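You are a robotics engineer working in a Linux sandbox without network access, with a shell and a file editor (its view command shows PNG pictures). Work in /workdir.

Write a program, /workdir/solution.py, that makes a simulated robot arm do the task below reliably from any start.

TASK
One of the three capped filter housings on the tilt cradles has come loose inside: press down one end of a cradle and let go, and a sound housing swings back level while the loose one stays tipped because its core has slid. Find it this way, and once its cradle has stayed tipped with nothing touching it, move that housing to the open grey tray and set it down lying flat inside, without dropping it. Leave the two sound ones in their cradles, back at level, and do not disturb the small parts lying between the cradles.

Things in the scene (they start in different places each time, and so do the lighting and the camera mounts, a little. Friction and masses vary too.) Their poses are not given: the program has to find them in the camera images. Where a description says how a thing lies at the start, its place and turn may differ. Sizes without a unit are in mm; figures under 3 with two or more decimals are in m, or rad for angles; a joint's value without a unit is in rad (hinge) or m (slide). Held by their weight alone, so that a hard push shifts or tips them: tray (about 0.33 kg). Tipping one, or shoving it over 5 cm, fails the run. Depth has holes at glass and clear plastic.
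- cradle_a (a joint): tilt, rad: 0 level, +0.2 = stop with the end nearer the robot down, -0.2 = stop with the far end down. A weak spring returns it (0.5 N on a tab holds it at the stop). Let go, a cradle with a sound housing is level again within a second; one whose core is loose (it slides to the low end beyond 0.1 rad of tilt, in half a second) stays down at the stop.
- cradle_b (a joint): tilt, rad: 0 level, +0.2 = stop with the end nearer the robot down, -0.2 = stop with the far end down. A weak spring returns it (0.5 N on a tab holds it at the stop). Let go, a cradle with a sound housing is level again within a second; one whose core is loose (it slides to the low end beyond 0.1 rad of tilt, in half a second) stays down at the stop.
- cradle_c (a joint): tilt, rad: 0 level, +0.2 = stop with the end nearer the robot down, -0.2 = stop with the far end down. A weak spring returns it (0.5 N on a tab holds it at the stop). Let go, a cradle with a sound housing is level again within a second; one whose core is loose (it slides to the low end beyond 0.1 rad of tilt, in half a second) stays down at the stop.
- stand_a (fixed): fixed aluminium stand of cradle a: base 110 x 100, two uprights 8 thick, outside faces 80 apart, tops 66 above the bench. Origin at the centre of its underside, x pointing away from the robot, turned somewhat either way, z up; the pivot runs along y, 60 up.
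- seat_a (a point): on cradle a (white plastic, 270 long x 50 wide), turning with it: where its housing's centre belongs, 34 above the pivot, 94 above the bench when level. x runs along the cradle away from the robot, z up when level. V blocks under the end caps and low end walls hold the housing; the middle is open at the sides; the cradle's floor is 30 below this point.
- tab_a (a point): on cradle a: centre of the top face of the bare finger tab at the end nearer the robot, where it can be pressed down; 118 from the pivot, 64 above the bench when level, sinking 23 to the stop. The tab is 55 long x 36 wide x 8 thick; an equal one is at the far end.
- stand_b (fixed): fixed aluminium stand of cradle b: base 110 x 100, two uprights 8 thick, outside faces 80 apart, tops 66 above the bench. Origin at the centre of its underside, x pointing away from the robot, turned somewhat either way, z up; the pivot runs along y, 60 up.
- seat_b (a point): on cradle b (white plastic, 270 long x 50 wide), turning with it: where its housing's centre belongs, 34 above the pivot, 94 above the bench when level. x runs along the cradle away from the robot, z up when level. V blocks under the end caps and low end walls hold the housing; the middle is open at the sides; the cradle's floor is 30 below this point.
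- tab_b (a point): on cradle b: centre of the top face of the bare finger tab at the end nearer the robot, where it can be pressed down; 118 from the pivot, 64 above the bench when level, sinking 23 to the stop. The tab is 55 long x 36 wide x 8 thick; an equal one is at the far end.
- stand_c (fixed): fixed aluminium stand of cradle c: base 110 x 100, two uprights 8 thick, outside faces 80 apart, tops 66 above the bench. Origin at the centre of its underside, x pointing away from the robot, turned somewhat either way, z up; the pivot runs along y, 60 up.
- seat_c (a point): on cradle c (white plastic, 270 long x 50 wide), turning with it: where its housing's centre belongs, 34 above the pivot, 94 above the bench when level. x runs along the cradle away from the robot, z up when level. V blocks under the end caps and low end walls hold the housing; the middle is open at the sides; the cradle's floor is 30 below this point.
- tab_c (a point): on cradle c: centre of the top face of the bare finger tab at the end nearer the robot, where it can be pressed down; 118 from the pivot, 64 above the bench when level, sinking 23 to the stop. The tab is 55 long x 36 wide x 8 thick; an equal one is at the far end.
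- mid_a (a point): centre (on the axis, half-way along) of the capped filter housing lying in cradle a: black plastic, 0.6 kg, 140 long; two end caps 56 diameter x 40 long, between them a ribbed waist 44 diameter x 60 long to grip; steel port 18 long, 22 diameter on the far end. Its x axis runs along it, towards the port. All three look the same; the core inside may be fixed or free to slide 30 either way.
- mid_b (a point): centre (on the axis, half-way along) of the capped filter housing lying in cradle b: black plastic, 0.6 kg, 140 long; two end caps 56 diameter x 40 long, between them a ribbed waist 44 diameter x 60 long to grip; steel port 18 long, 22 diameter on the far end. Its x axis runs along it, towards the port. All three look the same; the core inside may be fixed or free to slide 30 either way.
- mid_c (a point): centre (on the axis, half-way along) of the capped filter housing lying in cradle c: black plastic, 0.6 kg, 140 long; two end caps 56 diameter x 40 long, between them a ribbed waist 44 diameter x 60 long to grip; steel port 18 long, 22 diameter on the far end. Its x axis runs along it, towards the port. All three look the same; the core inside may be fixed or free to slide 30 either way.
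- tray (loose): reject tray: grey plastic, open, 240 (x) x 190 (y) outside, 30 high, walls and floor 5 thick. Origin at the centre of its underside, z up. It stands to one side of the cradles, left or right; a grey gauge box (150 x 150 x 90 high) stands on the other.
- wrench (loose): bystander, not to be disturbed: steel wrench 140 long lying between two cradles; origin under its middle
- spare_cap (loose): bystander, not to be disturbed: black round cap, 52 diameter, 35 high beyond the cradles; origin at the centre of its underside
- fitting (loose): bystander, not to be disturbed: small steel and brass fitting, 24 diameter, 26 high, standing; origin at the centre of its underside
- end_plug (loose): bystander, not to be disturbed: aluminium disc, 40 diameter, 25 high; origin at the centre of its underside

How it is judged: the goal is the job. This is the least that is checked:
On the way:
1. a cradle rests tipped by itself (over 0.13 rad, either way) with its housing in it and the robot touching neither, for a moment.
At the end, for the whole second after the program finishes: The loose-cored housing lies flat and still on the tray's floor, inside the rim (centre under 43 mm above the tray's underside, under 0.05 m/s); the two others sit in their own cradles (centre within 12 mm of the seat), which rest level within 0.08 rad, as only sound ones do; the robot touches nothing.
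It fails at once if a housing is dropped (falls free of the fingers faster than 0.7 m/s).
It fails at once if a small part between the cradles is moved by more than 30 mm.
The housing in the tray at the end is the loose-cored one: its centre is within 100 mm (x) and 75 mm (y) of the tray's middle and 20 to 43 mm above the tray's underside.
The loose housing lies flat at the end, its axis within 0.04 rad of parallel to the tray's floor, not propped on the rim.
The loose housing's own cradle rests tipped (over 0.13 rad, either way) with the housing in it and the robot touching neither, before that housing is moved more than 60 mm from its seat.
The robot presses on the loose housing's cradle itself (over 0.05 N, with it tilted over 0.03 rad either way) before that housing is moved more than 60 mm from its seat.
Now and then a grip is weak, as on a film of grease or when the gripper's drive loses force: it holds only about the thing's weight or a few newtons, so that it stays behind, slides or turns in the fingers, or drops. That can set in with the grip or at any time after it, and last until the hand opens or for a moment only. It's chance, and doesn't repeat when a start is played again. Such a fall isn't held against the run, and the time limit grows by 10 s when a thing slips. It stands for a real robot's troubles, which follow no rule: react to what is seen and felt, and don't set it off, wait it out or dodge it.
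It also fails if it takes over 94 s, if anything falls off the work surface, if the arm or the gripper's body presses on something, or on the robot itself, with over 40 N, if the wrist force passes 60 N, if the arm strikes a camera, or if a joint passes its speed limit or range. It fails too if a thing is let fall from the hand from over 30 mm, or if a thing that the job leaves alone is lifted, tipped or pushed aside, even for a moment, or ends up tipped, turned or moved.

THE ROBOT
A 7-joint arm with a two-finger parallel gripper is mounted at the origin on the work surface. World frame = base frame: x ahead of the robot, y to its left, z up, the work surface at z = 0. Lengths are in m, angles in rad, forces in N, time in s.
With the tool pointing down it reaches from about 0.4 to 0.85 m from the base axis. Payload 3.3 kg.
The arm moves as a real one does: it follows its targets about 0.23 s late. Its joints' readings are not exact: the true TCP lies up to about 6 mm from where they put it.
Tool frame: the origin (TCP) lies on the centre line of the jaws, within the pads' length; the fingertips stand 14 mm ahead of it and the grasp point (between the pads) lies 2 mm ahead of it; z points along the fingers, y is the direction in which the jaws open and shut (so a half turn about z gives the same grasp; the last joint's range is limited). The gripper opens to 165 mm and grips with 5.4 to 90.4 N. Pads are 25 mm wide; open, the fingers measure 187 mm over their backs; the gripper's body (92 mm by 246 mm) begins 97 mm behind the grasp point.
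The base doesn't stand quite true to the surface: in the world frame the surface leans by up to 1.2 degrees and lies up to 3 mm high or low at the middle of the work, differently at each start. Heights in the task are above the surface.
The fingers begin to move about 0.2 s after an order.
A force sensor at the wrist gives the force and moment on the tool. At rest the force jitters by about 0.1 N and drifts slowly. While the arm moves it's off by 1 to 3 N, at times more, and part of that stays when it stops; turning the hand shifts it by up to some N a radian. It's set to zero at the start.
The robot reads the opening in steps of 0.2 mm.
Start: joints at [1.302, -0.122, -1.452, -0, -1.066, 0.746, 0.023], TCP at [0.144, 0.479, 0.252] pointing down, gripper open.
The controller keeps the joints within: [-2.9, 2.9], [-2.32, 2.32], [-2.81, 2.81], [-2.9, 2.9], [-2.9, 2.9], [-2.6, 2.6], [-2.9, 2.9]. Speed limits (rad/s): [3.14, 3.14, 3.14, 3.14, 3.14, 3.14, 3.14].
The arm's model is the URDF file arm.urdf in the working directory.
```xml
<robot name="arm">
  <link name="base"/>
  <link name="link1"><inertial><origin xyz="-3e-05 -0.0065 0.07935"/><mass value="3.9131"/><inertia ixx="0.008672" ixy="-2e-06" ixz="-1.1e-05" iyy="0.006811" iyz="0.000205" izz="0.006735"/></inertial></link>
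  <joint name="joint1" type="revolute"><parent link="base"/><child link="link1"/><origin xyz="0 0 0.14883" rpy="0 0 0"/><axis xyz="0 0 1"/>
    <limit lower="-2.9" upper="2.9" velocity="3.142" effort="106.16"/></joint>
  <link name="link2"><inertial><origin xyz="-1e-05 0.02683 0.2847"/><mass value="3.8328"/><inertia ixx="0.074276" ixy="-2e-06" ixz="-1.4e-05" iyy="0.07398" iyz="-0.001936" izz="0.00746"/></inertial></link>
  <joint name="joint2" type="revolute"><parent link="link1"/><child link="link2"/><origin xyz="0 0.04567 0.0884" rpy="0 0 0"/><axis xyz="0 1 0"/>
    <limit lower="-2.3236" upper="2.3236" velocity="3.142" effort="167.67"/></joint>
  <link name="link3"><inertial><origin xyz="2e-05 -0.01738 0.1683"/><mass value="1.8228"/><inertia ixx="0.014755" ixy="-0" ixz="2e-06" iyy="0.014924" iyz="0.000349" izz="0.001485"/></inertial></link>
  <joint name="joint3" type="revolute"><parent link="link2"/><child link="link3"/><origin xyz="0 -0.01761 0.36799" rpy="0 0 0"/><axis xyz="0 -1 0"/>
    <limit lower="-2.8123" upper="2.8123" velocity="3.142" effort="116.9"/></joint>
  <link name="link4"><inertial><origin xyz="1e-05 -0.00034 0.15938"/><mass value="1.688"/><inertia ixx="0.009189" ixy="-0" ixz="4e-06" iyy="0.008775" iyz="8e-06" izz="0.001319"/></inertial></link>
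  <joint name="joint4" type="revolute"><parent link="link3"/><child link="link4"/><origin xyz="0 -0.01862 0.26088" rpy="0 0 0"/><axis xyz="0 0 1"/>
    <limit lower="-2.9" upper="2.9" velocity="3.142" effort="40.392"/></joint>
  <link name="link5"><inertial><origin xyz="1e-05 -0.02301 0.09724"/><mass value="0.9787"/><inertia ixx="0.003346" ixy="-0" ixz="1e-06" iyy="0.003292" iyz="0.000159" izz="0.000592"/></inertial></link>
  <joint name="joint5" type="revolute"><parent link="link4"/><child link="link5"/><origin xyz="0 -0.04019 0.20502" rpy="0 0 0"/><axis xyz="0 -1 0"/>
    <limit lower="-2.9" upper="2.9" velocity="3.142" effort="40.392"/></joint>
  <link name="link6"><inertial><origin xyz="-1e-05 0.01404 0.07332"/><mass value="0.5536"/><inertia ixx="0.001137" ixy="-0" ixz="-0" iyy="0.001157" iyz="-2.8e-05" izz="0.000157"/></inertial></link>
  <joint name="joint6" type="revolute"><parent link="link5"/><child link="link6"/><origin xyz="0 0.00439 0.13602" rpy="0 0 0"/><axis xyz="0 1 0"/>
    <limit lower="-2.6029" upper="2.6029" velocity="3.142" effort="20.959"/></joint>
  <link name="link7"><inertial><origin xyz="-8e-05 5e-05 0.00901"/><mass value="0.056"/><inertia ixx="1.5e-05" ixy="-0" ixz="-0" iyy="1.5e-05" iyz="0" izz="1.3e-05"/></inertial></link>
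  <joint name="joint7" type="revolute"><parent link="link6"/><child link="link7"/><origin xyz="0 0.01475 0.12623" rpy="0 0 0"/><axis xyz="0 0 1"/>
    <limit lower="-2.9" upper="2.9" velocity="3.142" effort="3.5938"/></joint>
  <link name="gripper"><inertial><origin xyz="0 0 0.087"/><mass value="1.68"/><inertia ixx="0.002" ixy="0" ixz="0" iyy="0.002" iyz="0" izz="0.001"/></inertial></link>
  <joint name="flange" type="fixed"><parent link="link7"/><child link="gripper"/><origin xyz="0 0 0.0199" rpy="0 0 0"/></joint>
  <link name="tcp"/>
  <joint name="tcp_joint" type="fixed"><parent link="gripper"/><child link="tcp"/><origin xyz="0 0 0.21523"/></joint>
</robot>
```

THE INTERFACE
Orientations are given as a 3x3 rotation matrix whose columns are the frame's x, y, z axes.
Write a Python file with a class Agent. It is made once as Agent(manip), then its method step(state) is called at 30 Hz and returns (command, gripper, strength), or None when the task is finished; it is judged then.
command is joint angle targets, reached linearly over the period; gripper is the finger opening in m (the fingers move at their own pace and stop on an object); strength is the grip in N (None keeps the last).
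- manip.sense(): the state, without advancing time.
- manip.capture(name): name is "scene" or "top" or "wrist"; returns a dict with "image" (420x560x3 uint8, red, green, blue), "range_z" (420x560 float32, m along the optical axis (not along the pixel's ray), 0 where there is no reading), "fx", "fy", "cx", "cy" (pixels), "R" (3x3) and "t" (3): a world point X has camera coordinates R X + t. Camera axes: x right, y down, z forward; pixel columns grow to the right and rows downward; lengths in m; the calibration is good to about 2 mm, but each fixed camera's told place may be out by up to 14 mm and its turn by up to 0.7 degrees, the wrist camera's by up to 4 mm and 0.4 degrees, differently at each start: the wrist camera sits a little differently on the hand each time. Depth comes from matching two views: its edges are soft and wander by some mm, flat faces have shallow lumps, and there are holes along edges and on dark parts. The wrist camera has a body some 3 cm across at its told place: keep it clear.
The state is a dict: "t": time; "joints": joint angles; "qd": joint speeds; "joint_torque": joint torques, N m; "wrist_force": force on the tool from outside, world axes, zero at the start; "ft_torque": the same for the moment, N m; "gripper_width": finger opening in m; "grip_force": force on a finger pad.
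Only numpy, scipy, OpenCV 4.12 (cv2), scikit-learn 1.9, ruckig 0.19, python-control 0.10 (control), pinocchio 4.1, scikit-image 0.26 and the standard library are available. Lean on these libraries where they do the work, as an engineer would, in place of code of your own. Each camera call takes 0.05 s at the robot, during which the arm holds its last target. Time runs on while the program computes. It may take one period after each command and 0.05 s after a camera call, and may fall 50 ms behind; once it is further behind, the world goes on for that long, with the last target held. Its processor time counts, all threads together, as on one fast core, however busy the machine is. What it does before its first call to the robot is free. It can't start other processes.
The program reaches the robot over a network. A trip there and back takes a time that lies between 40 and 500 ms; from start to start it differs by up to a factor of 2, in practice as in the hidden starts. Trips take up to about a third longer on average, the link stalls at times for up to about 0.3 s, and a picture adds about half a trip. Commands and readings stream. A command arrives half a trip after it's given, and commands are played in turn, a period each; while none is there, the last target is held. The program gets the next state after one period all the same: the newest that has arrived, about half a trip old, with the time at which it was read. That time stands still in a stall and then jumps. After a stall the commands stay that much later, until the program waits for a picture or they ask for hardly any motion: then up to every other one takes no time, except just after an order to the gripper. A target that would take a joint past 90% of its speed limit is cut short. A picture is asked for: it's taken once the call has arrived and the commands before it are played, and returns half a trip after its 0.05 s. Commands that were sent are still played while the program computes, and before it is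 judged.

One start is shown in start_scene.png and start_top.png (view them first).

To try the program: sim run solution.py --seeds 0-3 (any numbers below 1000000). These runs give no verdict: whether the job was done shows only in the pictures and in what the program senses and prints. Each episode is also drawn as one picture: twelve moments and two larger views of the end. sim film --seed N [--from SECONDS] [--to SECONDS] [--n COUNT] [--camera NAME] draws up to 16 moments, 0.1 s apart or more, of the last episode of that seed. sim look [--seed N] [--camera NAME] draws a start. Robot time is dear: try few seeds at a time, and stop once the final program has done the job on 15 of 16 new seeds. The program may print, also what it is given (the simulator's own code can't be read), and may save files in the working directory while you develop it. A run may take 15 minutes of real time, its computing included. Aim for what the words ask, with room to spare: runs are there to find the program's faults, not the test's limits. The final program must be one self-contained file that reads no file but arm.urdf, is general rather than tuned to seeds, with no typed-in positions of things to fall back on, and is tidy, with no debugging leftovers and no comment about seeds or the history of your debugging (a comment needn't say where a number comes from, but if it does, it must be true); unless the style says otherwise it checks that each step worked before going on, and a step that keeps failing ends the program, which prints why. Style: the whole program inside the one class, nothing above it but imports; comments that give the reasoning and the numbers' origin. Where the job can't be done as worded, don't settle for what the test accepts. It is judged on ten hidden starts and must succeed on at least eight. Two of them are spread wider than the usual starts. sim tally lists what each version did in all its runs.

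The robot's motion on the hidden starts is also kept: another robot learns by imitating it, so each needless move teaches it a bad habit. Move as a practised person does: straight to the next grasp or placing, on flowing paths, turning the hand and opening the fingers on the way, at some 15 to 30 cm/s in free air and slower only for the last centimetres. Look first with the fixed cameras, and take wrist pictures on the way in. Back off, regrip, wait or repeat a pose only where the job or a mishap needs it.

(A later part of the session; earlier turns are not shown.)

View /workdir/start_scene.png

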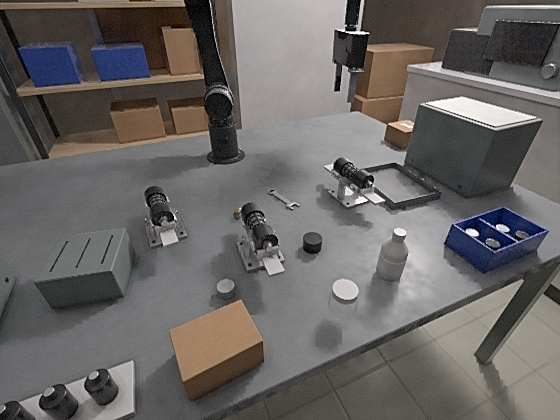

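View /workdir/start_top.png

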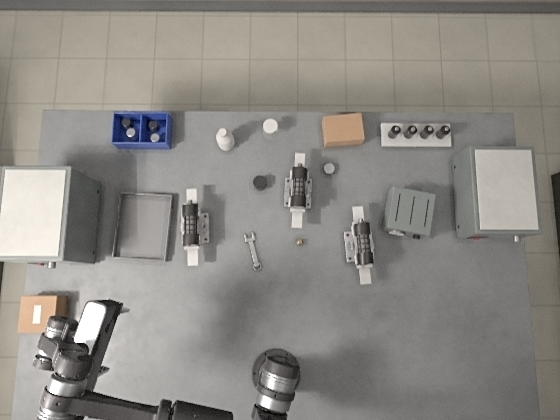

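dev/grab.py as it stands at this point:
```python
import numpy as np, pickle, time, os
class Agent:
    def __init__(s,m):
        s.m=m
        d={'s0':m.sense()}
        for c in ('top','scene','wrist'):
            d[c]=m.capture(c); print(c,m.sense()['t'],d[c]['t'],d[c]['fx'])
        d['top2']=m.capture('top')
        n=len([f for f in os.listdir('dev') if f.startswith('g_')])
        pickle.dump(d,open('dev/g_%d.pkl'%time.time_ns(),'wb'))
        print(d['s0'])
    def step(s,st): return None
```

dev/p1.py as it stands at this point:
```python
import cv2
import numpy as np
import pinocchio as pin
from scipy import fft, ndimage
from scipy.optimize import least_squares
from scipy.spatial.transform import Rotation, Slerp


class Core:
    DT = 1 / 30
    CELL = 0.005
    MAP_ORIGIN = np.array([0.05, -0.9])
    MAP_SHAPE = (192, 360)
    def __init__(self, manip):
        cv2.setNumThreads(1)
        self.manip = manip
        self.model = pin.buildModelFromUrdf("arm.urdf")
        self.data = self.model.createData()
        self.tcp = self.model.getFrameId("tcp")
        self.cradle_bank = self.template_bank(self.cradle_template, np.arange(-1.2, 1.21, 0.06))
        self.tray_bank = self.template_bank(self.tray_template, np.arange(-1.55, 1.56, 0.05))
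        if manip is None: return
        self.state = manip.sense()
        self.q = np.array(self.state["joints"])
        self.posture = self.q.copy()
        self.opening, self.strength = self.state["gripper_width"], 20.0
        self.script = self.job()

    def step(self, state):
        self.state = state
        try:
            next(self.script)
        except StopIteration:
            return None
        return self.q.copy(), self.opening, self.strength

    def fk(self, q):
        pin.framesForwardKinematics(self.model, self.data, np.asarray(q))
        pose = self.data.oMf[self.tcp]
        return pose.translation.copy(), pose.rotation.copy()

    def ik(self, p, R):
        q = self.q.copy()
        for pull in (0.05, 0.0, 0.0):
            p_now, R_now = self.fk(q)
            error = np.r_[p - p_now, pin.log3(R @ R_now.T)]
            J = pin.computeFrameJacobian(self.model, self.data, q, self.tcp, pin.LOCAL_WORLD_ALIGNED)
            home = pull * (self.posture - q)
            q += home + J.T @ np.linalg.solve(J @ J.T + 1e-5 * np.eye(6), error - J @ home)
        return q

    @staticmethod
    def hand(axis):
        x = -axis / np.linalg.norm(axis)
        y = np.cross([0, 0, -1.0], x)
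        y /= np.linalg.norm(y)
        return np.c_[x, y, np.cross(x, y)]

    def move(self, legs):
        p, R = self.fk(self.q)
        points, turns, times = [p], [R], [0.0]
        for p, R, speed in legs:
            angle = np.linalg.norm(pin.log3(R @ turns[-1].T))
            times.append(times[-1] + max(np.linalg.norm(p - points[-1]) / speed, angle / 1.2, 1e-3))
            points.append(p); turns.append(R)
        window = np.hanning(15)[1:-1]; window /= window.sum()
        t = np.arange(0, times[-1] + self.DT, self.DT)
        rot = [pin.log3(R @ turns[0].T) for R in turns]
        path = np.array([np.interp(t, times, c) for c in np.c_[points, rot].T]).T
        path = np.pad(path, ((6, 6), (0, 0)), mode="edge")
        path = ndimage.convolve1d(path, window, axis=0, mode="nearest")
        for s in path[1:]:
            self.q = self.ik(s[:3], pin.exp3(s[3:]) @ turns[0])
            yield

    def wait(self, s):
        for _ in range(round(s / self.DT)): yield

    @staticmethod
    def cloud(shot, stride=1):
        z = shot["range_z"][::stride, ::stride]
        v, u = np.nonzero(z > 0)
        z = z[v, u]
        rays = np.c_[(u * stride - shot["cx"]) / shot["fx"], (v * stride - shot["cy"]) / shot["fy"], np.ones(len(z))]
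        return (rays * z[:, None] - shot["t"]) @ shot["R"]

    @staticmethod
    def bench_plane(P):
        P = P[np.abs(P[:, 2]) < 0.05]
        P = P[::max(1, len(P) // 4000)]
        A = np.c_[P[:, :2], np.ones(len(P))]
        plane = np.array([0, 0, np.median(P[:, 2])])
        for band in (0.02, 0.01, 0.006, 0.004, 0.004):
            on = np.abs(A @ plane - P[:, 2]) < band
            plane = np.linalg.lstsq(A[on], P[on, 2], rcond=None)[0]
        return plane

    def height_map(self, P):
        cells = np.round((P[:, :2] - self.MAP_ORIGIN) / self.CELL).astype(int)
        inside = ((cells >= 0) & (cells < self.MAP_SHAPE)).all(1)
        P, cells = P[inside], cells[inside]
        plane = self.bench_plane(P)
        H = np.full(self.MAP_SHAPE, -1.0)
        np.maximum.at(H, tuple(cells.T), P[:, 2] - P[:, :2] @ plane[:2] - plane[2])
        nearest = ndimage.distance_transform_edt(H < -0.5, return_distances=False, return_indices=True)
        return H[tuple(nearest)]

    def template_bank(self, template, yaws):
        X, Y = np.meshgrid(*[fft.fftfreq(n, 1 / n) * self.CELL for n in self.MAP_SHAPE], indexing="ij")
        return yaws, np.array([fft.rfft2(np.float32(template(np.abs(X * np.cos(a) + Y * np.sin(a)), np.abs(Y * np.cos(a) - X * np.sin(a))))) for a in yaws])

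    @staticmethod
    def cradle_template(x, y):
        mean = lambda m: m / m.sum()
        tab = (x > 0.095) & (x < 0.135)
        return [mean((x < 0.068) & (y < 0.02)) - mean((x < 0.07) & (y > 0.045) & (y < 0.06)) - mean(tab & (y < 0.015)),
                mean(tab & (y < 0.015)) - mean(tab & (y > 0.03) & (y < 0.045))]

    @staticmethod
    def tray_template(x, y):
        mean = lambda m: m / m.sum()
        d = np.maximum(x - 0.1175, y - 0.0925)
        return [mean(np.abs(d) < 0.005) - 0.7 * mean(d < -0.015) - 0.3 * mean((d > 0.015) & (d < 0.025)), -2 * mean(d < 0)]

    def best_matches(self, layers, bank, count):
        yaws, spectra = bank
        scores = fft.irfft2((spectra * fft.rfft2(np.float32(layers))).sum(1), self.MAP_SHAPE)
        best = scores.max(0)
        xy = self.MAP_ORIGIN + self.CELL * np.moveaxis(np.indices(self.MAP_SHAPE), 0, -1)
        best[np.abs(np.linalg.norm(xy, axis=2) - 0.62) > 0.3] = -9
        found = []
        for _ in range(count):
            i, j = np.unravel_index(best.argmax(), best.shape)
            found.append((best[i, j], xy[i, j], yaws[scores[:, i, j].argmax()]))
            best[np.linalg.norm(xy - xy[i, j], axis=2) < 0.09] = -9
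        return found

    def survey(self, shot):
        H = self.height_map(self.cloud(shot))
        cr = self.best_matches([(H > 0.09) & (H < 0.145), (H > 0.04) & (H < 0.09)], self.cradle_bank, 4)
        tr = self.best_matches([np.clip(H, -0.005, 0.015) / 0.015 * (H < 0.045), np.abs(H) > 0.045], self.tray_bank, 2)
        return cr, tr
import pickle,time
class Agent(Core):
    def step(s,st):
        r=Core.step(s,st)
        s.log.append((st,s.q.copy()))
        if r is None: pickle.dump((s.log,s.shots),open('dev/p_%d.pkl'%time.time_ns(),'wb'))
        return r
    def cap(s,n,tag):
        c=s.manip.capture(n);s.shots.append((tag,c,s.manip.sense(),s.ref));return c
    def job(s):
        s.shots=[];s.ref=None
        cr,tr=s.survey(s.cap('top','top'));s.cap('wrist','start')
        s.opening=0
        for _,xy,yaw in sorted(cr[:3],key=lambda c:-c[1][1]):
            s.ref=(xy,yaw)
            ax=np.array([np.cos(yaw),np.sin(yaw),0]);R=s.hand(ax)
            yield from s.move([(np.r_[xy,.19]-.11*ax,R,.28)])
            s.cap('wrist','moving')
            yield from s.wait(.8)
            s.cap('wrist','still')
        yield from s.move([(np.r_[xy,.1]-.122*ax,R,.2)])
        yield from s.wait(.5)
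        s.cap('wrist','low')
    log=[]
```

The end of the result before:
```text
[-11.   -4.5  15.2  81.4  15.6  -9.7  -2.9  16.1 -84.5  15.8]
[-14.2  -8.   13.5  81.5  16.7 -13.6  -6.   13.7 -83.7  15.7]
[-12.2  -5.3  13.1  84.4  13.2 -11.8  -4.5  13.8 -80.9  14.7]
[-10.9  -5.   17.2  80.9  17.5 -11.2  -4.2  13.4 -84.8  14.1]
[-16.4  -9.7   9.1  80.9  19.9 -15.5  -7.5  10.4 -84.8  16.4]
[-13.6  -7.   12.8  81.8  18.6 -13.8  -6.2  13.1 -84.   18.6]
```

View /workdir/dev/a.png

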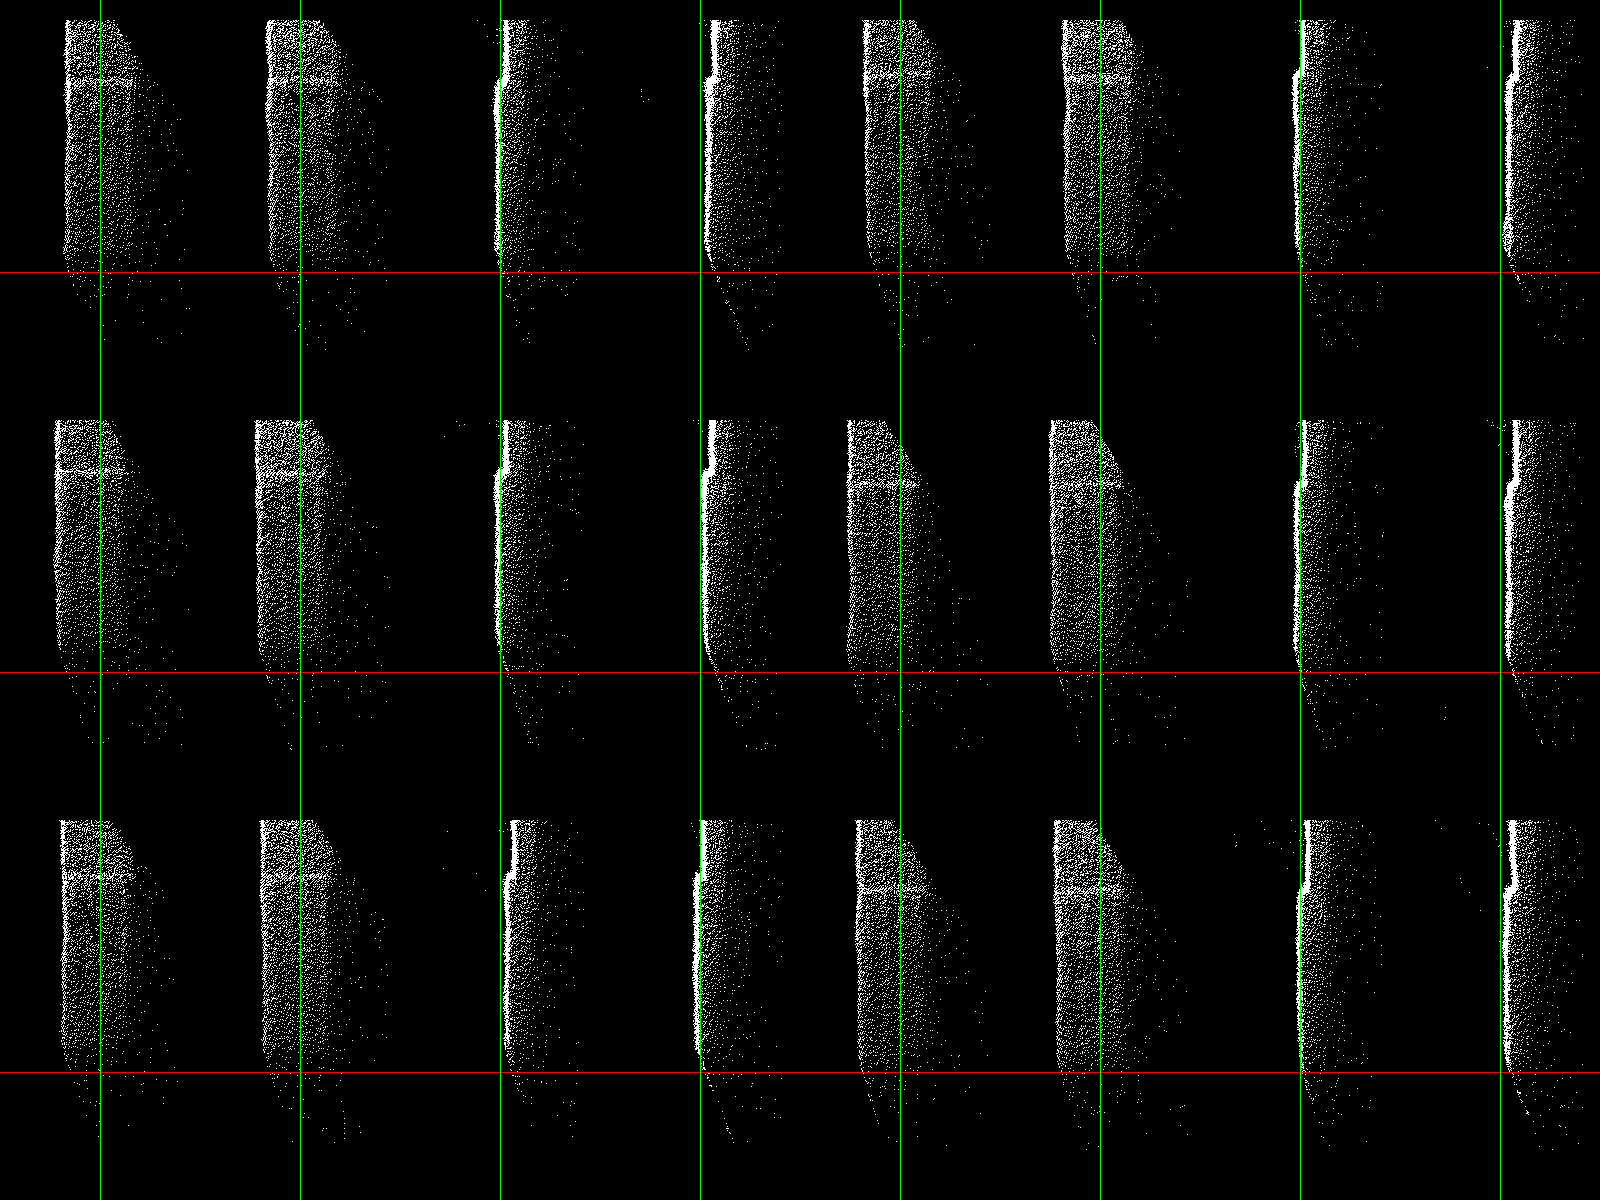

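```bash
cd /workdir; cat > solution.py <<'E'
import cv2
import numpy as np
import pinocchio as pin
from scipy import fft, ndimage
from scipy.optimize import least_squares


class Agent:
    """Finds the loose-cored housing by pressing the cradles, and lays it in the tray.

    The top camera finds the cradles and the tray, to within its 2 to 3 cm of calibration
    error. Whatever is touched is measured again with the wrist camera on the way in: it
    rides on the hand, so the error of the joint readings drops out. The job is a generator
    that yields once per control period. A housing's pose is (centre, unit axis), the axis
    pointing away from the robot.
    """

    class Failed(Exception):
        """A step cannot be done; the message says why."""

    DT = 1 / 30
    UP = np.array([0.0, 0.0, 1.0])

    # Sizes from the task description.
    CAP_RADIUS = 0.028
    WAIST_RADIUS = 0.021        # 22 mm over the ribs, a little less between them
    HALF_WAIST = 0.030
    HALF_LENGTH = 0.070
    SEAT_ABOVE_PIVOT = 0.034
    TAB_ABOVE_PIVOT = 0.004
    TAB_REACH = 0.118
    TRAY_RIM = np.array([0.1175, 0.0925])   # half sizes, to the middle of the walls
    TIP_AHEAD = 0.014
    HALF_PAD = 0.0125
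    HALF_BODY = np.array([0.046, 0.123])

    # Tilts. The core slides beyond 0.1 and the stop is at 0.2. The wrist camera puts the
    # tab's height right to some 3 mm, or 0.03 rad, so 0.165 stays between the two.
    PRESS_TILT = 0.165
    PRESSED_ENOUGH = 0.13
    LEVEL = 0.06                # a margin below the 0.08 that counts as level
    AT_STOP = 0.175

    # Heights of the TCP. The housings' tops are at 0.122.
    LOOK_HEIGHT = 0.19          # the wrist camera sees both caps from here
    CARRY_HEIGHT = 0.22         # clears the others even if the load swings end down
    SEARCH_HEIGHT = 0.28

    FAST, NEAR, CREEP = 0.28, 0.06, 0.015   # m/s: free air, last centimetres, feeling for contact
    TURN_RATE = 1.2                         # rad/s

    OPEN = 0.080                # 18 mm each side of the waist
    RELEASE = 0.066             # narrower, to keep the fingers off the tray's walls
    FIRM, LIGHT = 60.0, 5.4     # N; in the lightest grip the housing can swivel
    TOWARDS_CORE = 0.009        # grip towards the slid core; leaves 8 mm between pad and cap
    BUMP = 12.0                 # N, well over the sensor's 1 to 3 N error in motion
    TRIES = 4

    # Height map: 5 mm cells over all that the arm can reach.
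    CELL = 0.005
    MAP_ORIGIN = np.array([0.05, -0.9])
    MAP_SHAPE = (192, 360)

    def __init__(self, manip):
        cv2.setNumThreads(1)
        self.manip = manip
        self.model = pin.buildModelFromUrdf("arm.urdf")
        self.data = self.model.createData()
        self.tcp = self.model.getFrameId("tcp")
        self.cell_xy = self.MAP_ORIGIN + self.CELL * np.moveaxis(np.indices(self.MAP_SHAPE), 0, -1)
        # Prepared before the first call to the robot, while computing is free.
        self.cradle_bank = self.template_bank(self.cradle_template, np.arange(-1.2, 1.21, 0.06))
        self.tray_bank = self.template_bank(self.tray_template, np.arange(-1.55, 1.56, 0.05))

        self.state = manip.sense()
        self.q = np.array(self.state["joints"])
        self.posture = self.q.copy()
        self.opening, self.strength = self.state["gripper_width"], self.FIRM
        self.eye_shift = np.zeros(3)    # correction of the wrist camera's place, camera axes
        self.eye_in_tool = None         # wrist camera's (place, turn) in the tool frame
        self.map_shift = np.zeros(3)    # from the top camera's places to the wrist camera's
        self.sound = []                 # centres of the housings that are to stay
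        self.script = self.job()

    def step(self, state):
        self.state = state
        try:
            next(self.script)
        except StopIteration:
            return None
        except self.Failed as why:
            print(f"Giving up at {state['t']:.1f} s: {why}")
            return None
        return self.q.copy(), self.opening, self.strength

    # ---------------------------------------------------------------- the job

    def job(self):
        cradles, tray = self.survey()
        self.calibrate_wrist()
        loose, housing = yield from self.find_loose(cradles)
        self.sound = [centre + self.map_shift for i, (centre, _) in enumerate(cradles) if i != loose]
        tray = (tray[0] + self.map_shift, tray[1])

        for attempt in range(self.TRIES):
            held = yield from self.pick(housing)
            if held is not None:
                tray = yield from self.deliver(held, housing, tray)
            housing, normal = yield from self.find_again(housing)
            if self.lies_in_tray(housing, normal, tray):
                print("The loose housing lies flat in the tray.")
                return
            print(f"Try {attempt + 1}: the housing is not lying in the tray.")
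        raise self.Failed("the housing could not be brought to lie in the tray")

    def find_loose(self, cradles):
        """Tests the cradles in turn until one stays down. Returns its index and its housing's pose."""
        self.opening = 0.0              # the shut fingers make one pressing finger
        order = sorted(range(3), key=lambda i: np.linalg.norm(cradles[i][0] - self.tool()[0]))
        # If none stays down, a core may be slow: go back along the row, holding for longer.
        for hold, row in ((0.0, order), (1.0, order[::-1])):
            for i in row:
                housing, tipped = yield from self.test_cradle(*cradles[i], hold)
                print(f"Cradle {order.index(i) + 1}: {'stays tipped' if tipped else 'back at level'}.")
                if tipped:
                    return i, housing
        raise self.Failed("none of the cradles stays tipped")

    def test_cradle(self, mapped, axis, hold):
        """Presses the near tab and lets go. Returns the housing's pose and whether it stayed tipped."""
        centre = mapped + self.map_shift
        yield from self.move([(self.at_height(centre - self.TAB_REACH * axis, self.LOOK_HEIGHT),
                               self.hand(axis), self.FAST)])
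        # The grid covers the top camera's error, and the bench's lean for the height.
        steps = np.mgrid[-0.036:0.037:0.006, -0.036:0.037:0.009, -0.016:0.017:0.008].reshape(3, -1).T
        centres = centre + steps @ self.hand(axis).T
        (centre, axis), up = self.measure(centres, np.tile(axis, (len(centres), 1)))
        self.map_shift = centre - mapped

        pivot = centre + self.SEAT_ABOVE_PIVOT * self.hand(axis)[:, 2]
        along = self.unit(axis - (axis @ up) * up)
        R = self.hand(along)
        tilts = np.arange(-0.04, 0.23, 0.02)[:, None]
        swing = (pivot + self.SEAT_ABOVE_PIVOT * (np.cos(tilts) * up - np.sin(tilts) * along),
                 np.cos(tilts) * along + np.sin(tilts) * up)

        # The tab slopes away under the flat fingertips, so it is their inner edge that bears on it.
        lever = self.TAB_REACH - self.HALF_PAD
        touch = pivot - self.TAB_REACH * along + (self.TAB_ABOVE_PIVOT + self.TIP_AHEAD) * up
        legs = [(touch + 0.07 * up, R, self.FAST), (touch + 0.012 * up, R, self.FAST)]
        depth = lever * np.tan(self.PRESS_TILT)
        for _ in range(self.TRIES):
            blocked = yield from self.move(legs + [(touch - depth * up, R, self.NEAR)], halt=self.bump_guard())
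            yield from self.settle()
            tilt = np.arcsin(self.measure(*swing)[0][1] @ up)
            if tilt > self.PRESSED_ENOUGH:
                break
            if blocked:
                yield from self.move([(touch + 0.1 * up, R, self.FAST)])
                raise self.Failed("the finger met something other than the tab")
            legs, depth = [], depth + min(lever * (self.PRESS_TILT - tilt), 0.008)
        else:
            raise self.Failed("the cradle does not go down")
        # Settling, the picture and the arm's lag already give the core its half second.
        yield from self.wait(hold)

        yield from self.move([(self.at_height(touch, pivot[2] - 0.06 + self.LOOK_HEIGHT), R, self.FAST)])
        # Most of a second has passed since letting go, so a sound cradle has long left the stop.
        for waited in range(self.TRIES):
            housing, _ = self.measure(*swing)
            tilt = np.arcsin(housing[1] @ up)
            if abs(tilt) < self.LEVEL:
                return housing, False
            if tilt > (self.PRESSED_ENOUGH if waited else self.AT_STOP):
                return housing, True
            yield from self.wait(0.4)
        raise self.Failed(f"the cradle rests neither level nor tipped, at {tilt:.2f} rad")

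    def pick(self, housing):
        """Grips the waist, square to the axis. Returns the housing's pose in the tool frame, or None."""
        centre, axis = housing
        R = self.hand(axis)
        out = -R[:, 2]
        # A tipped housing has its core at the low end; gripping nearer to that spares the pads a moment.
        grip = centre - self.TOWARDS_CORE * np.clip(axis[2] / 0.15, -1, 1) * axis
        if centre[2] < 0.06:
            grip = grip + 0.006 * out   # on the bench: keeps the gripper's body above the other housings
        self.opening, self.strength = self.OPEN, self.FIRM
        above = grip + max(0.075, 0.15 - grip[2]) * out
        if (yield from self.move([(above, R, self.FAST), (grip + 0.025 * out, R, 0.18), (grip, R, self.NEAR)],
                                 halt=self.bump_guard())):
            print("The fingers met something on the way to the waist.")
            return None
        # The fingers start as late as the arm arrives, so there is no need to wait for it.
        self.opening = 0.0
        yield from self.wait(1.5, until=lambda: self.state["grip_force"] > 0.7 * self.FIRM)
        if not self.holding():
            print(f"No hold on the waist: the fingers are {self.state['gripper_width']:.3f} m apart.")
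            return None
        return R.T @ (centre - grip) * [1, 0, 1], R.T @ axis

    def deliver(self, held, housing, tray):
        """Carries the housing to the tray and lets go of it there. Returns the tray's pose as last seen."""
        p, R = self.tool()
        spot, along = self.spot_in(tray)
        R_tray = self.hand(along)
        lifted = self.at_height(p, self.CARRY_HEIGHT)
        # Straight out of the V blocks first; then level, so that the core stays where it is.
        yield from self.move([(p - 0.025 * R[:, 2], R, 0.12),
                              (lifted, self.hand(housing[1] * [1, 1, 0]), self.FAST),
                              (self.at_height(spot, self.CARRY_HEIGHT), R_tray, self.FAST),
                              (self.at_height(spot, self.LOOK_HEIGHT - 0.02), R_tray, self.FAST)],
                             brake=lambda: not self.holding())
        if not self.holding():
            print("The housing slipped out of the fingers.")
            return tray
        shot = self.look()
        tray, up = self.fit_tray(shot, tray)
        yield from self.set_down(self.pose_in_hand(shot, held), tray, up)
        return tray

    def set_down(self, held, tray, up):
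        """Lowers the housing until the floor bears it, lays it flat if it hangs askew, and lets go."""
        spot, along = self.spot_in(tray)
        R = self.hand(along)
        centre, axis = R @ held[0], R @ held[1]     # from the TCP, world axes
        pitch = np.arctan2(axis @ up, axis @ along)
        # The lowest point is on the rim of a cap. It is put where it will lie in the end, and
        # the TCP then swings down about it. For a level housing that swing shrinks to nothing.
        end = -np.sign(pitch) * self.HALF_LENGTH
        rim = centre + end * axis - self.CAP_RADIUS * (np.cos(pitch) * up - np.sin(pitch) * along)
        swing = [spot + end * along - pin.exp3(share * pitch * np.cross(up, along)) @ rim
                 for share in np.linspace(0, 1, 7)]
        touch, flat = swing[0], swing[-1]

        # Contact is the weight, 6 N, leaving the wrist. The arm runs on for a third of a second
        # after it is felt, so the last millimetres are slow and end just past the expected height.
        hanging = self.state["wrist_force"][2]
        def borne():
            return self.state["wrist_force"][2] - hanging > 5.0
        legs = [(touch + 0.07 * up, R, self.FAST), (touch + 0.02 * up, R, 0.2), (touch + 0.003 * up, R, self.NEAR)]
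        for beyond in (0.002, 0.005, 0.008, 0.011):
            yield from self.move(legs + [(touch - beyond * up, R, self.CREEP)], halt=borne)
            yield from self.settle(until=borne)
            if borne() or not self.holding():
                break
            legs = []

        if self.holding() and (self.tool()[0] - flat) @ up > 0.006:
            print("The housing has turned or slid in the fingers: laying it flat.")
            self.strength = self.LIGHT
            yield from self.wait(0.3)
            lower = [p for p in swing[:-1] if (p - self.tool()[0]) @ up < 0] + [flat]
            yield from self.move([(p, R, self.NEAR) for p in lower], halt=self.bump_guard())
            yield from self.settle()
        self.opening = self.RELEASE
        yield from self.wait(1.5, until=lambda: self.state["gripper_width"] > self.RELEASE - 0.012)

    def find_again(self, housing):
        """Lifts the empty hand clear and finds the housing. Returns its pose and the bench's normal."""
        p, R = self.tool()
        along = self.unit(-R[:, 0] * [1, 1, 0])
        self.opening, self.strength = max(self.opening, self.RELEASE), self.FIRM
        # Drawn back a little, so that the wrist camera sees under the fingers.
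        yield from self.move([(p - 0.05 * R[:, 2] * (p[2] < 0.15), R, 0.18),
                              (self.at_height(p - 0.08 * along, max(p[2], self.LOOK_HEIGHT)),
                               self.hand(along), self.FAST)])
        expected = p[:2]
        for _ in range(2 * self.TRIES):
            shot = self.look()
            found = self.search(shot, expected)
            if found is not None:
                return found, self.bench(self.cloud(shot, 4))[1]
            # It has rolled off. The scene camera sees under the arm, the top one behind the cradles.
            for camera in ("scene", "top"):
                found = found or self.search(self.manip.capture(camera))
            if found is None:
                p, R = self.tool()
                yield from self.move([(self.at_height(0.85 * p, self.SEARCH_HEIGHT), R, self.FAST)])
                continue
            centre, axis = found
            along = self.unit(axis * [1, 1, 0])
            yield from self.move([(self.at_height(centre - 0.08 * along, self.CARRY_HEIGHT),
                                   self.hand(along), self.FAST)])
            expected = centre[:2]
        raise self.Failed("the housing is nowhere to be seen")

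    def holding(self):
        """Whether the fingers are as far apart as the 44 mm waist (or a 56 mm cap) keeps them."""
        return 0.034 < self.state["gripper_width"] < 0.060

    def lies_in_tray(self, housing, up, tray):
        offset = self.hand(tray[1]).T @ (housing[0] - tray[0])
        inside = (np.abs(offset[:2]) < self.TRAY_RIM - 0.02).all()
        return inside and abs(housing[1] @ up) < 0.04 and -offset[2] < self.CAP_RADIUS + 0.008

    def spot_in(self, tray):
        """The point of the tray's floor for the housing's centre, and the direction for its axis."""
        centre, along = tray
        return centre + self.tray_side_step * self.hand(along)[:, 1], along

    # ---------------------------------------------------------------- motion

    @staticmethod
    def unit(v):
        return v / np.linalg.norm(v, axis=-1, keepdims=True)

    @staticmethod
    def at_height(p, z):
        return np.array([p[0], p[1], z])

    def hand(self, axis):
        """The tool's turn with the jaws level and across the axis, the camera (on its -x side) leading."""
        x = -self.unit(axis)
        y = self.unit(np.cross(x, self.UP))
        return np.c_[x, y, np.cross(x, y)]

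    def tool(self, q=None):
        """The TCP's place and turn at the joint angles q, by default the last target."""
        pin.framesForwardKinematics(self.model, self.data, np.asarray(self.q if q is None else q))
        pose = self.data.oMf[self.tcp]
        return pose.translation.copy(), pose.rotation.copy()

    def aim(self, p, R):
        """Sets the joint target for a nearby pose. The spare joint drifts towards the start posture."""
        q = self.q.copy()
        pull = min(0.05, 5 * np.linalg.norm(p - self.tool()[0]))    # no drift while the hand is still
        for _ in range(3):
            p_now, R_now = self.tool(q)
            error = np.r_[p - p_now, pin.log3(R @ R_now.T)]
            J = pin.computeFrameJacobian(self.model, self.data, q, self.tcp, pin.LOCAL_WORLD_ALIGNED)
            home, pull = pull * (self.posture - q), 0.0
            q += home + J.T @ np.linalg.solve(J @ J.T + 1e-4 * np.eye(6), error - J @ home)
        # 0.08 rad a period is three quarters of the joints' speed limit.
        if np.abs(q - self.q).max() > 0.08 or (np.abs(q) > self.model.upperPositionLimit - 0.05).any():
            raise self.Failed(f"the pose at {np.round(p, 2)} is out of reach")
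        self.q = q

    def plan(self, legs):
        """One flowing path through the legs (place, turn, speed): a row of place and turn per period."""
        start, R_start = self.tool()
        knots = [np.r_[start, 0, 0, 0]] + [np.r_[p, pin.log3(R @ R_start.T)] for p, R, _ in legs]
        steps = np.diff(knots, axis=0)
        durations = np.maximum(np.linalg.norm(steps[:, :3], axis=1) / [speed for *_, speed in legs],
                               np.linalg.norm(steps[:, 3:], axis=1) / self.TURN_RATE) + 1e-6
        # Each leg's progress is a ramp smoothed by a bell, so it overlaps the next one and the
        # corner is rounded. Long legs get a longer bell and so wider curves, short ones stay exact.
        times = np.r_[0, np.cumsum(durations)]
        beside = np.r_[durations[0], np.minimum(durations[:-1], durations[1:]), 0]
        bells = np.clip(1.5 * beside, 0.4, 0.7)
        bells[0] = 0.4
        t = np.arange(-0.2, times[-1] + 0.2 + self.DT, self.DT)[1:, None]
        u = np.clip((t - times) / bells, -0.5, 0.5)
        hinge = bells * ((u + 0.5) ** 2 / 2 - (1 + np.cos(2 * np.pi * u)) / (4 * np.pi ** 2))
        hinge += np.maximum(t - times - bells / 2, 0)
        progress = (hinge[:, :-1] - hinge[:, 1:]) / durations
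        return np.r_[knots[0] + progress @ steps, [knots[-1]]], R_start

    def move(self, legs, halt=None, brake=None):
        """Follows the legs. Stops dead on halt() (a contact), smoothly on brake(); returns whether it did."""
        path, R_start = self.plan(legs)
        place, rate, braking = 0.0, 1.0, False
        while place <= len(path) - 1 and rate > 0:
            if halt and halt():
                yield from self.stay()
                return True
            braking = braking or bool(brake and brake())
            row = np.array([np.interp(place, np.arange(len(path)), column) for column in path.T])
            self.aim(row[:3], pin.exp3(row[3:]) @ R_start)
            yield
            rate -= 0.125 * braking
            place += rate
        return braking

    def stay(self):
        """Takes the target, which runs ahead of the arm, back to where the arm is."""
        start, goal = self.q, np.array(self.state["joints"])
        count = int(np.abs(goal - start).max() / 0.04) + 1
        for k in range(1, count + 1):
            self.q = start + (goal - start) * k / count
            yield

    def bump_guard(self):
        rest = np.array(self.state["wrist_force"])
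        return lambda: np.linalg.norm(self.state["wrist_force"] - rest) > self.BUMP

    def wait(self, seconds, until=None):
        for _ in range(round(seconds / self.DT)):
            if until and until():
                return
            yield

    def settle(self, until=None):
        """Waits for the arm to catch up with its target."""
        goal = self.tool()[0]
        yield from self.wait(0.8, lambda: np.linalg.norm(self.tool(self.state["joints"])[0] - goal) < 0.0015
                             or bool(until and until()))

    # ---------------------------------------------------------------- pictures

    def look(self):
        shot = dict(self.manip.capture("wrist"))
        shot["t"] = shot["t"] + self.eye_shift
        self.state = self.manip.sense()
        return shot

    @staticmethod
    def cloud(shot, stride):
        z = shot["range_z"][::stride, ::stride]
        v, u = np.nonzero(z > 0)
        rays = np.c_[(u * stride - shot["cx"]) / shot["fx"], (v * stride - shot["cy"]) / shot["fy"], np.ones(len(u))]
        return (rays * z[v, u, None] - shot["t"]) @ shot["R"]

    def bench(self, P):
        """Fits the bench, the commonest height near z = 0. Returns each point's height over it, and its normal."""
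        low = P[np.abs(P[:, 2]) < 0.05]
        if len(low) < 50:
            raise self.Failed("the bench is not in view")
        low = low[::max(1, len(low) // 3000)]
        A = np.c_[low[:, :2], np.ones(len(low))]
        plane = np.array([0, 0, np.median(low[:, 2])])
        for band in (0.02, 0.01, 0.006, 0.004, 0.003):
            on = np.abs(A @ plane - low[:, 2]) < band
            plane = np.linalg.lstsq(A[on], low[on, 2], rcond=None)[0]
        return P[:, 2] - P[:, :2] @ plane[:2] - plane[2], self.unit(np.r_[-plane[:2], 1])

    def calibrate_wrist(self):
        """The open fingers are in view at known places: where they appear shows the camera's offset."""
        shot = self.look()
        p, R = self.tool(self.state["joints"])
        local = (self.cloud(shot, 1) - p) @ R
        near = (np.abs(local[:, 0]) < 0.03) & (np.abs(local[:, 2] + 0.01) < 0.015)
        pads = [local[near & (np.abs(side * local[:, 1] - 0.085) < 0.02)] for side in (1, -1)]
        if min(map(len, pads)) > 50:
            # The edge towards the camera is seen densely, so a low percentile finds it.
            dx = np.mean([np.percentile(pad[:, 0], 10) for pad in pads]) + self.HALF_PAD
            dy = np.mean([np.median(pad[np.abs(pad[:, 0] - dx) < 0.007, 1]) for pad in pads])
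            self.eye_shift = shot["R"] @ R @ np.clip([dx, dy, 0], -0.005, 0.005)
        self.eye_in_tool = shot["R"] @ p + shot["t"] + self.eye_shift, shot["R"] @ R

    def template_bank(self, template, yaws):
        """The spectra of a template's layers at each yaw."""
        X, Y = np.meshgrid(*[fft.fftfreq(n, 1 / n) * self.CELL for n in self.MAP_SHAPE], indexing="ij")
        layers = [template(np.abs(X * np.cos(a) + Y * np.sin(a)), np.abs(Y * np.cos(a) - X * np.sin(a))) for a in yaws]
        return yaws, fft.rfft2(np.float32(layers))

    @staticmethod
    def mean_over(mask):
        return mask / mask.sum()

    def cradle_template(self, x, y):
        """A narrow bar at the housing's height, with a narrow tab, lower, beyond each end. At best 2."""
        mean, ends = self.mean_over, (x > 0.095) & (x < 0.135)
        tabs = mean(ends & (y < 0.015))
        return [mean((x < 0.068) & (y < 0.02)) - mean((x < 0.07) & (y > 0.045) & (y < 0.06)) - tabs,
                tabs - mean(ends & (y > 0.03) & (y < 0.045))]

    def tray_template(self, x, y):
        """A rim above what is on either side of it, and nothing tall within."""
        mean, out = self.mean_over, np.maximum(x - self.TRAY_RIM[0], y - self.TRAY_RIM[1])
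        return [mean(np.abs(out) < 0.005) - 0.7 * mean(out < -0.015) - 0.3 * mean(np.abs(out - 0.02) < 0.005),
                -2 * mean(out < 0)]

    def best_matches(self, layers, bank, count):
        """The best (score, place, direction) of a template, within reach and apart from each other."""
        yaws, spectra = bank
        scores = fft.irfft2((spectra * fft.rfft2(np.float32(layers))).sum(axis=1), self.MAP_SHAPE)
        best = scores.max(axis=0)
        best[np.abs(np.linalg.norm(self.cell_xy, axis=2) - 0.62) > 0.28] = -np.inf
        found = []
        for _ in range(count):
            i, j = np.unravel_index(best.argmax(), best.shape)
            yaw = yaws[scores[:, i, j].argmax()]
            found.append((best[i, j], self.cell_xy[i, j], np.array([np.cos(yaw), np.sin(yaw), 0])))
            best[np.linalg.norm(self.cell_xy - self.cell_xy[i, j], axis=2) < 0.09] = -np.inf
        return found

    def height_map(self, shot):
        P = self.cloud(shot, 1)
        cells = np.round((P[:, :2] - self.MAP_ORIGIN) / self.CELL).astype(int)
        inside = ((cells >= 0) & (cells < self.MAP_SHAPE)).all(axis=1)
        H = np.full(self.MAP_SHAPE, -np.inf)
        np.maximum.at(H, tuple(cells[inside].T), self.bench(P[inside])[0])
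        return H[tuple(ndimage.distance_transform_edt(np.isinf(H), return_distances=False, return_indices=True))]

    def survey(self):
        """Finds the three housings and the tray from above. Returns their poses."""
        maps = []
        for _ in range(self.TRIES):
            maps.append(self.height_map(self.manip.capture("top")))
            H = np.mean(maps, axis=0)
            cradles = self.best_matches([(H > 0.09) & (H < 0.145), (H > 0.04) & (H < 0.09)], self.cradle_bank, 3)
            # From this far the thin 30 mm rim is blurred to about a third of its height.
            rim = np.clip(H, -0.005, 0.015) / 0.015 * (H < 0.045)
            (score, tray, along), = self.best_matches([rim, np.abs(H) > 0.045], self.tray_bank, 1)
            if cradles[-1][0] > 1.35 and score > 0.33:
                break
        else:
            raise self.Failed("the top camera does not show three cradles and the tray")

        # The gripper's body overhangs the tray's long sides by 28 mm. If something taller than
        # the housings stands close by, the spot moves away from it, as far as the fingers allow.
        tall = (self.cell_xy[H > 0.135] - tray) @ self.hand(along)[:2, :2]
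        def merit(step):
            gaps = np.linalg.norm(np.maximum(np.abs(tall - [0, step]) - self.HALF_BODY, 0), axis=1)
            return gaps.min(initial=0.04) - 0.1 * abs(step)
        self.tray_side_step = max(np.arange(-0.035, 0.036, 0.005), key=merit)
        return [(np.r_[xy, 0.094], axis) for _, xy, axis in cradles], (np.r_[tray, 0.005], along)

    def fit_tray(self, shot, tray):
        """Fits the rim and the floor in a wrist picture. Returns the tray's pose and its normal."""
        P = self.cloud(shot, 3)
        heights, _ = self.bench(P)
        centre, along = tray

        def outside(pose, Q):
            c, s = np.cos(pose[2]), np.sin(pose[2])
            return (np.abs((Q[:, :2] - pose[:2]) @ [[c, -s], [s, c]]) - self.TRAY_RIM).max(axis=1)

        pose = guess = np.r_[centre[:2], np.arctan2(along[1], along[0])]
        rim = P[(heights > 0.014) & (heights < 0.036) & (np.abs(outside(pose, P)) < 0.035)]
        # A weak pull to the guess settles whatever the visible part of the rim leaves open.
        for scale in (0.01, 0.003):
            pose = least_squares(lambda x: np.r_[outside(x, rim), 0.3 * (x - guess) * [1, 1, 0.1]], pose,
                                 loss="cauchy", f_scale=scale, x_scale=[1, 1, 10], max_nfev=15).x
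        floor = P[outside(pose, P) < -0.015]
        above, up = self.bench(floor)
        on_floor = floor[np.abs(above) < 0.003].mean(axis=0)
        centre = np.r_[pose[:2], on_floor[2] - (pose[:2] - on_floor[:2]) @ up[:2] / up[2]]
        along = np.array([np.cos(pose[2]), np.sin(pose[2]), 0])
        return (centre, self.unit(along - (along @ up) * up)), up

    def likeness(self, shot, centres, axes, tolerance):
        """How well a housing at each pose explains the depth picture: 1 wholly, 0 hidden, below 0 absent."""
        stations = np.arange(-0.065, 0.066, 0.01)
        radii = np.where(np.abs(stations) < self.HALF_WAIST, self.WAIST_RADIUS, self.CAP_RADIUS)
        skin = [(x, r * np.cos(a), r * np.sin(a)) for x, r in zip(stations, radii) for a in (-0.7, 0, 0.7)]
        # Points in the air around it: a surface there means something broader, such as a box.
        air = [(x, 0.02, y) for x in (-0.05, 0, 0.05) for y in (-0.045, 0.045)] + [(-0.1, 0.028, 0), (0.1, 0.028, 0)]
        C, A = centres @ shot["R"].T + shot["t"], axes @ shot["R"].T
        facing = self.unit((C * A).sum(axis=1, keepdims=True) * A - C)
        Q = np.float32(C[:, None]) + np.float32(skin + air) @ np.float32(np.stack([A, facing, np.cross(A, facing)], axis=1))
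        z = np.maximum(Q[..., 2], 0.01)
        u = np.rint(Q[..., 0] / z * shot["fx"] + shot["cx"]).astype(int)
        v = np.rint(Q[..., 1] / z * shot["fy"] + shot["cy"]).astype(int)
        padded = np.pad(shot["range_z"], 1)     # beyond the picture there is no reading
        gap = padded[np.clip(v + 1, 0, padded.shape[0] - 1), np.clip(u + 1, 0, padded.shape[1] - 1)] - z
        on, off = gap[:, :len(skin)] / tolerance, gap[:, len(skin):]
        return ((1 / (1 + on ** 2) - (on > 3)).sum(axis=1) - 2 * (np.abs(off) < 0.012).sum(axis=1)) / len(skin)

    def fit_housing(self, shot, centres, axes, tolerance=0.005):
        """Refines the likeliest of the poses against the point cloud. Returns the pose and its likeness."""
        best = self.likeness(shot, centres, axes, tolerance).argmax()
        centre, axis = centres[best], axes[best]
        P = self.cloud(shot, 2)
        P = P[np.linalg.norm(P - centre, axis=1) < 0.1]
        eye = -shot["t"] @ shot["R"]

        def off_skin(Q, centre, axis):
            x = (Q - centre) @ axis
            r = np.linalg.norm(Q - centre - x[:, None] * axis, axis=1)
            past = np.abs(np.abs(x) - (self.HALF_LENGTH + self.HALF_WAIST) / 2) - (self.HALF_LENGTH - self.HALF_WAIST) / 2
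            caps = np.hypot(np.maximum(past, 0), np.maximum(r - self.CAP_RADIUS, 0))
            caps += np.minimum(np.maximum(past, r - self.CAP_RADIUS), 0)
            return np.where(np.abs(x) < self.HALF_WAIST, np.minimum(caps, r - self.WAIST_RADIUS), caps)

        for band in (0.009, 0.004):
            # Only the side that faces the camera: depth is smeared at the outline.
            radial = self.unit(np.cross(axis, P - centre)) @ self.unit(np.cross(axis, eye - centre))
            Q = P[(radial > 0.55) & (np.abs(off_skin(P, centre, axis)) < band)
                  & (np.abs((P - centre) @ axis) < self.HALF_LENGTH - 0.003)]
            if len(Q) < 30:
                break
            Q, across = Q[::max(1, len(Q) // 500)], self.hand(axis)[:, 1:]
            x = least_squares(lambda x: np.r_[off_skin(Q, centre + x[:3], self.unit(axis + across @ x[3:] * 20)), 0.2 * x],
                              np.zeros(5), loss="cauchy", f_scale=band / 4, x_scale=0.003, max_nfev=8).x
            centre, axis = centre + x[:3], self.unit(axis + across @ x[3:] * 20)
        return (centre, axis), self.likeness(shot, centre[None], axis[None], tolerance)[0]

    def measure(self, centres, axes):
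        """Looks for a housing near the given poses. Returns its pose and the bench's normal."""
        for _ in range(self.TRIES):
            shot = self.look()
            housing, likeness = self.fit_housing(shot, centres, axes)
            if likeness > 0.25:     # from close by, little more than one cap is in the picture
                return housing, self.bench(self.cloud(shot, 4))[1]
        raise self.Failed("the wrist camera does not find the housing in its cradle")

    def pose_in_hand(self, shot, held):
        """The housing's pose in the tool frame: as gripped, unless the picture shows that it has moved."""
        R = shot["R"].T @ self.eye_in_tool[1]
        p = (self.eye_in_tool[0] - shot["t"]) @ shot["R"]
        # Between flat pads it can only turn about the jaws' axis, slide along itself and sink.
        turn, slide, sink = np.mgrid[-1.5:1.51:0.06, -0.018:0.019:0.006, -0.008:0.017:0.004].reshape(3, -1)
        axes = np.c_[-np.cos(turn), np.zeros_like(turn), -np.sin(turn)]
        centres = slide[:, None] * axes + sink[:, None] * self.UP
        (centre, axis), likeness = self.fit_housing(shot, p + centres @ R.T, axes @ R.T)
        as_gripped = self.likeness(shot, (p + R @ held[0])[None], (R @ held[1])[None], 0.005)[0]
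        if likeness > 0.1:
            if as_gripped > 0.75 * likeness:
                return held
            return R.T @ (centre - p) * [1, 0, 1], self.unit(R.T @ axis * [1, 0, 1])
        # Held but hidden behind the hand: it has swung round and hangs by its heavy end.
        axis = np.array([-np.cos(1.4), 0, -np.sin(1.4)])
        return np.linalg.norm(held[0]) * axis, axis

    def search(self, shot, near=None):
        """The pose of a lying housing other than the sound ones, anywhere in reach or near a place; or None."""
        P = self.cloud(shot, 1 if near is None else 3)
        P = P[np.abs(np.linalg.norm(P[:, :2], axis=1) - 0.6) < 0.33]
        heights, _ = self.bench(P)
        keep = (heights > 0.04) & (heights < 0.15)
        if near is not None:
            keep &= np.linalg.norm(P[:, :2] - near, axis=1) < 0.2
        for centre in self.sound:
            keep &= np.linalg.norm(P - centre, axis=1) > 0.06
        P = P[keep]
        if len(P) == 0:
            return None
        # Any of these points may be the top of the waist.
        tops = P[np.unique(np.floor(P / 0.012) @ [1e6, 1e3, 1], return_index=True)[1]]
        yaw, pitch = np.mgrid[-1.5:1.51:0.2, -0.25:0.26:0.25].reshape(2, -1)
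        axes = np.c_[np.cos(yaw) * np.cos(pitch), np.sin(yaw) * np.cos(pitch), np.sin(pitch)]
        (centre, axis), likeness = self.fit_housing(shot, np.repeat(tops - self.WAIST_RADIUS * self.UP, len(axes), axis=0),
                                                    np.tile(axes, (len(tops), 1)), 0.007)
        if likeness < 0.5 or any(np.linalg.norm(centre - other) < 0.05 for other in self.sound):
            return None
        return centre, axis * np.sign(axis[:2] @ centre[:2])
E
cat > dev/mk.py <<'E'
import sys
src=open('solution.py').read().replace('class Agent:','class Base:')
extra=open(sys.argv[1]).read() if len(sys.argv)>1 else ''
open('dev/run.py','w').write(src+'''
import pickle,time
np.set_printoptions(precision=4,suppress=True,linewidth=170)
class Spy:
    def __init__(s,m): s.m=m;s.shots=[]
    def sense(s): return s.m.sense()
    def capture(s,n):
        c=s.m.capture(n);s.shots.append((n,s.m.sense()['t'],c));return c
class Logged(Base):
    def __init__(s,m):
        s.log=[];Base.__init__(s,Spy(m))
    def step(s,st):
        r=Base.step(s,st);s.log.append((st,s.q.copy(),s.opening))
        if r is None:
            n='dev/r_%d.pkl'%(time.time_ns()//1000%10**10);pickle.dump((s.log,s.manip.shots,s.eye_shift,s.sound),open(n,'wb'));print(n)
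        return r
    def fit_housing(s,*a):
        t=time.process_time();r=Base.fit_housing(s,*a)
        print(' t=%.2f fit'%s.state['t'],r[0][0],r[0][1],'L=%.2f'%r[1],'n',len(a[1]),'cpu %.3f'%(time.process_time()-t));return r
    def fit_tray(s,shot,tray):
        r=Base.fit_tray(s,shot,tray);print(' tray',tray,r,s.tray_side_step);return r
    def pose_in_hand(s,shot,held):
        r=Base.pose_in_hand(s,shot,held);print(' held',held,r);return r
class Agent(Logged): pass
'''+extra)
E
python dev/mk.py; sim run dev/run.py --seeds 1
```

```text
seed 1: ran (14.37 s, 0.42 s of it while the program computed)
  peaks (forces smoothed over 0.04 s; joint_speed as a share of its limit): {'wrist_N': 9.31, 'joint_speed': 0.24}
  printed:
     t=2.38 fit [0.4995 0.2258 0.0993] [ 0.9878 -0.1549 -0.0177] L=0.61 n 585 cpu 0.028
     t=4.06 fit [0.4958 0.2271 0.0982] [ 0.9826 -0.1416  0.1198] L=0.60 n 14 cpu 0.027
     t=5.12 fit [0.4915 0.2274 0.0986] [ 0.9709 -0.1607  0.1777] L=0.83 n 14 cpu 0.028
    Cradle 1: stays tipped.
     tray (array([0.4395, 0.4908, 0.0103]), array([ 0.995 , -0.0998,  0.    ])) ((array([0.4366, 0.4908, 0.0135]), array([ 0.9961, -0.0863, -0.0181])), array([ 0.018 , -0.0029,  0.9998])) -0.02
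     t=9.27 fit [0.4479 0.4666 0.1801] [ 0.9931 -0.1168  0.0121] L=0.28 n 2499 cpu 0.028
     held (array([-0.009,  0.   ,  0.   ]), array([-1., -0.,  0.])) (array([-0.009,  0.   ,  0.   ]), array([-1., -0.,  0.]))
     t=12.89 fit [0.4346 0.4704 0.0402] [ 0.9962 -0.0848 -0.0199] L=0.97 n 10848 cpu 0.224
    The loose housing lies flat in the tray.
    dev/r_8124002210.pkl
seed 1 drawn, picture: /workdir/pics/film_9_1.png
1 run
```

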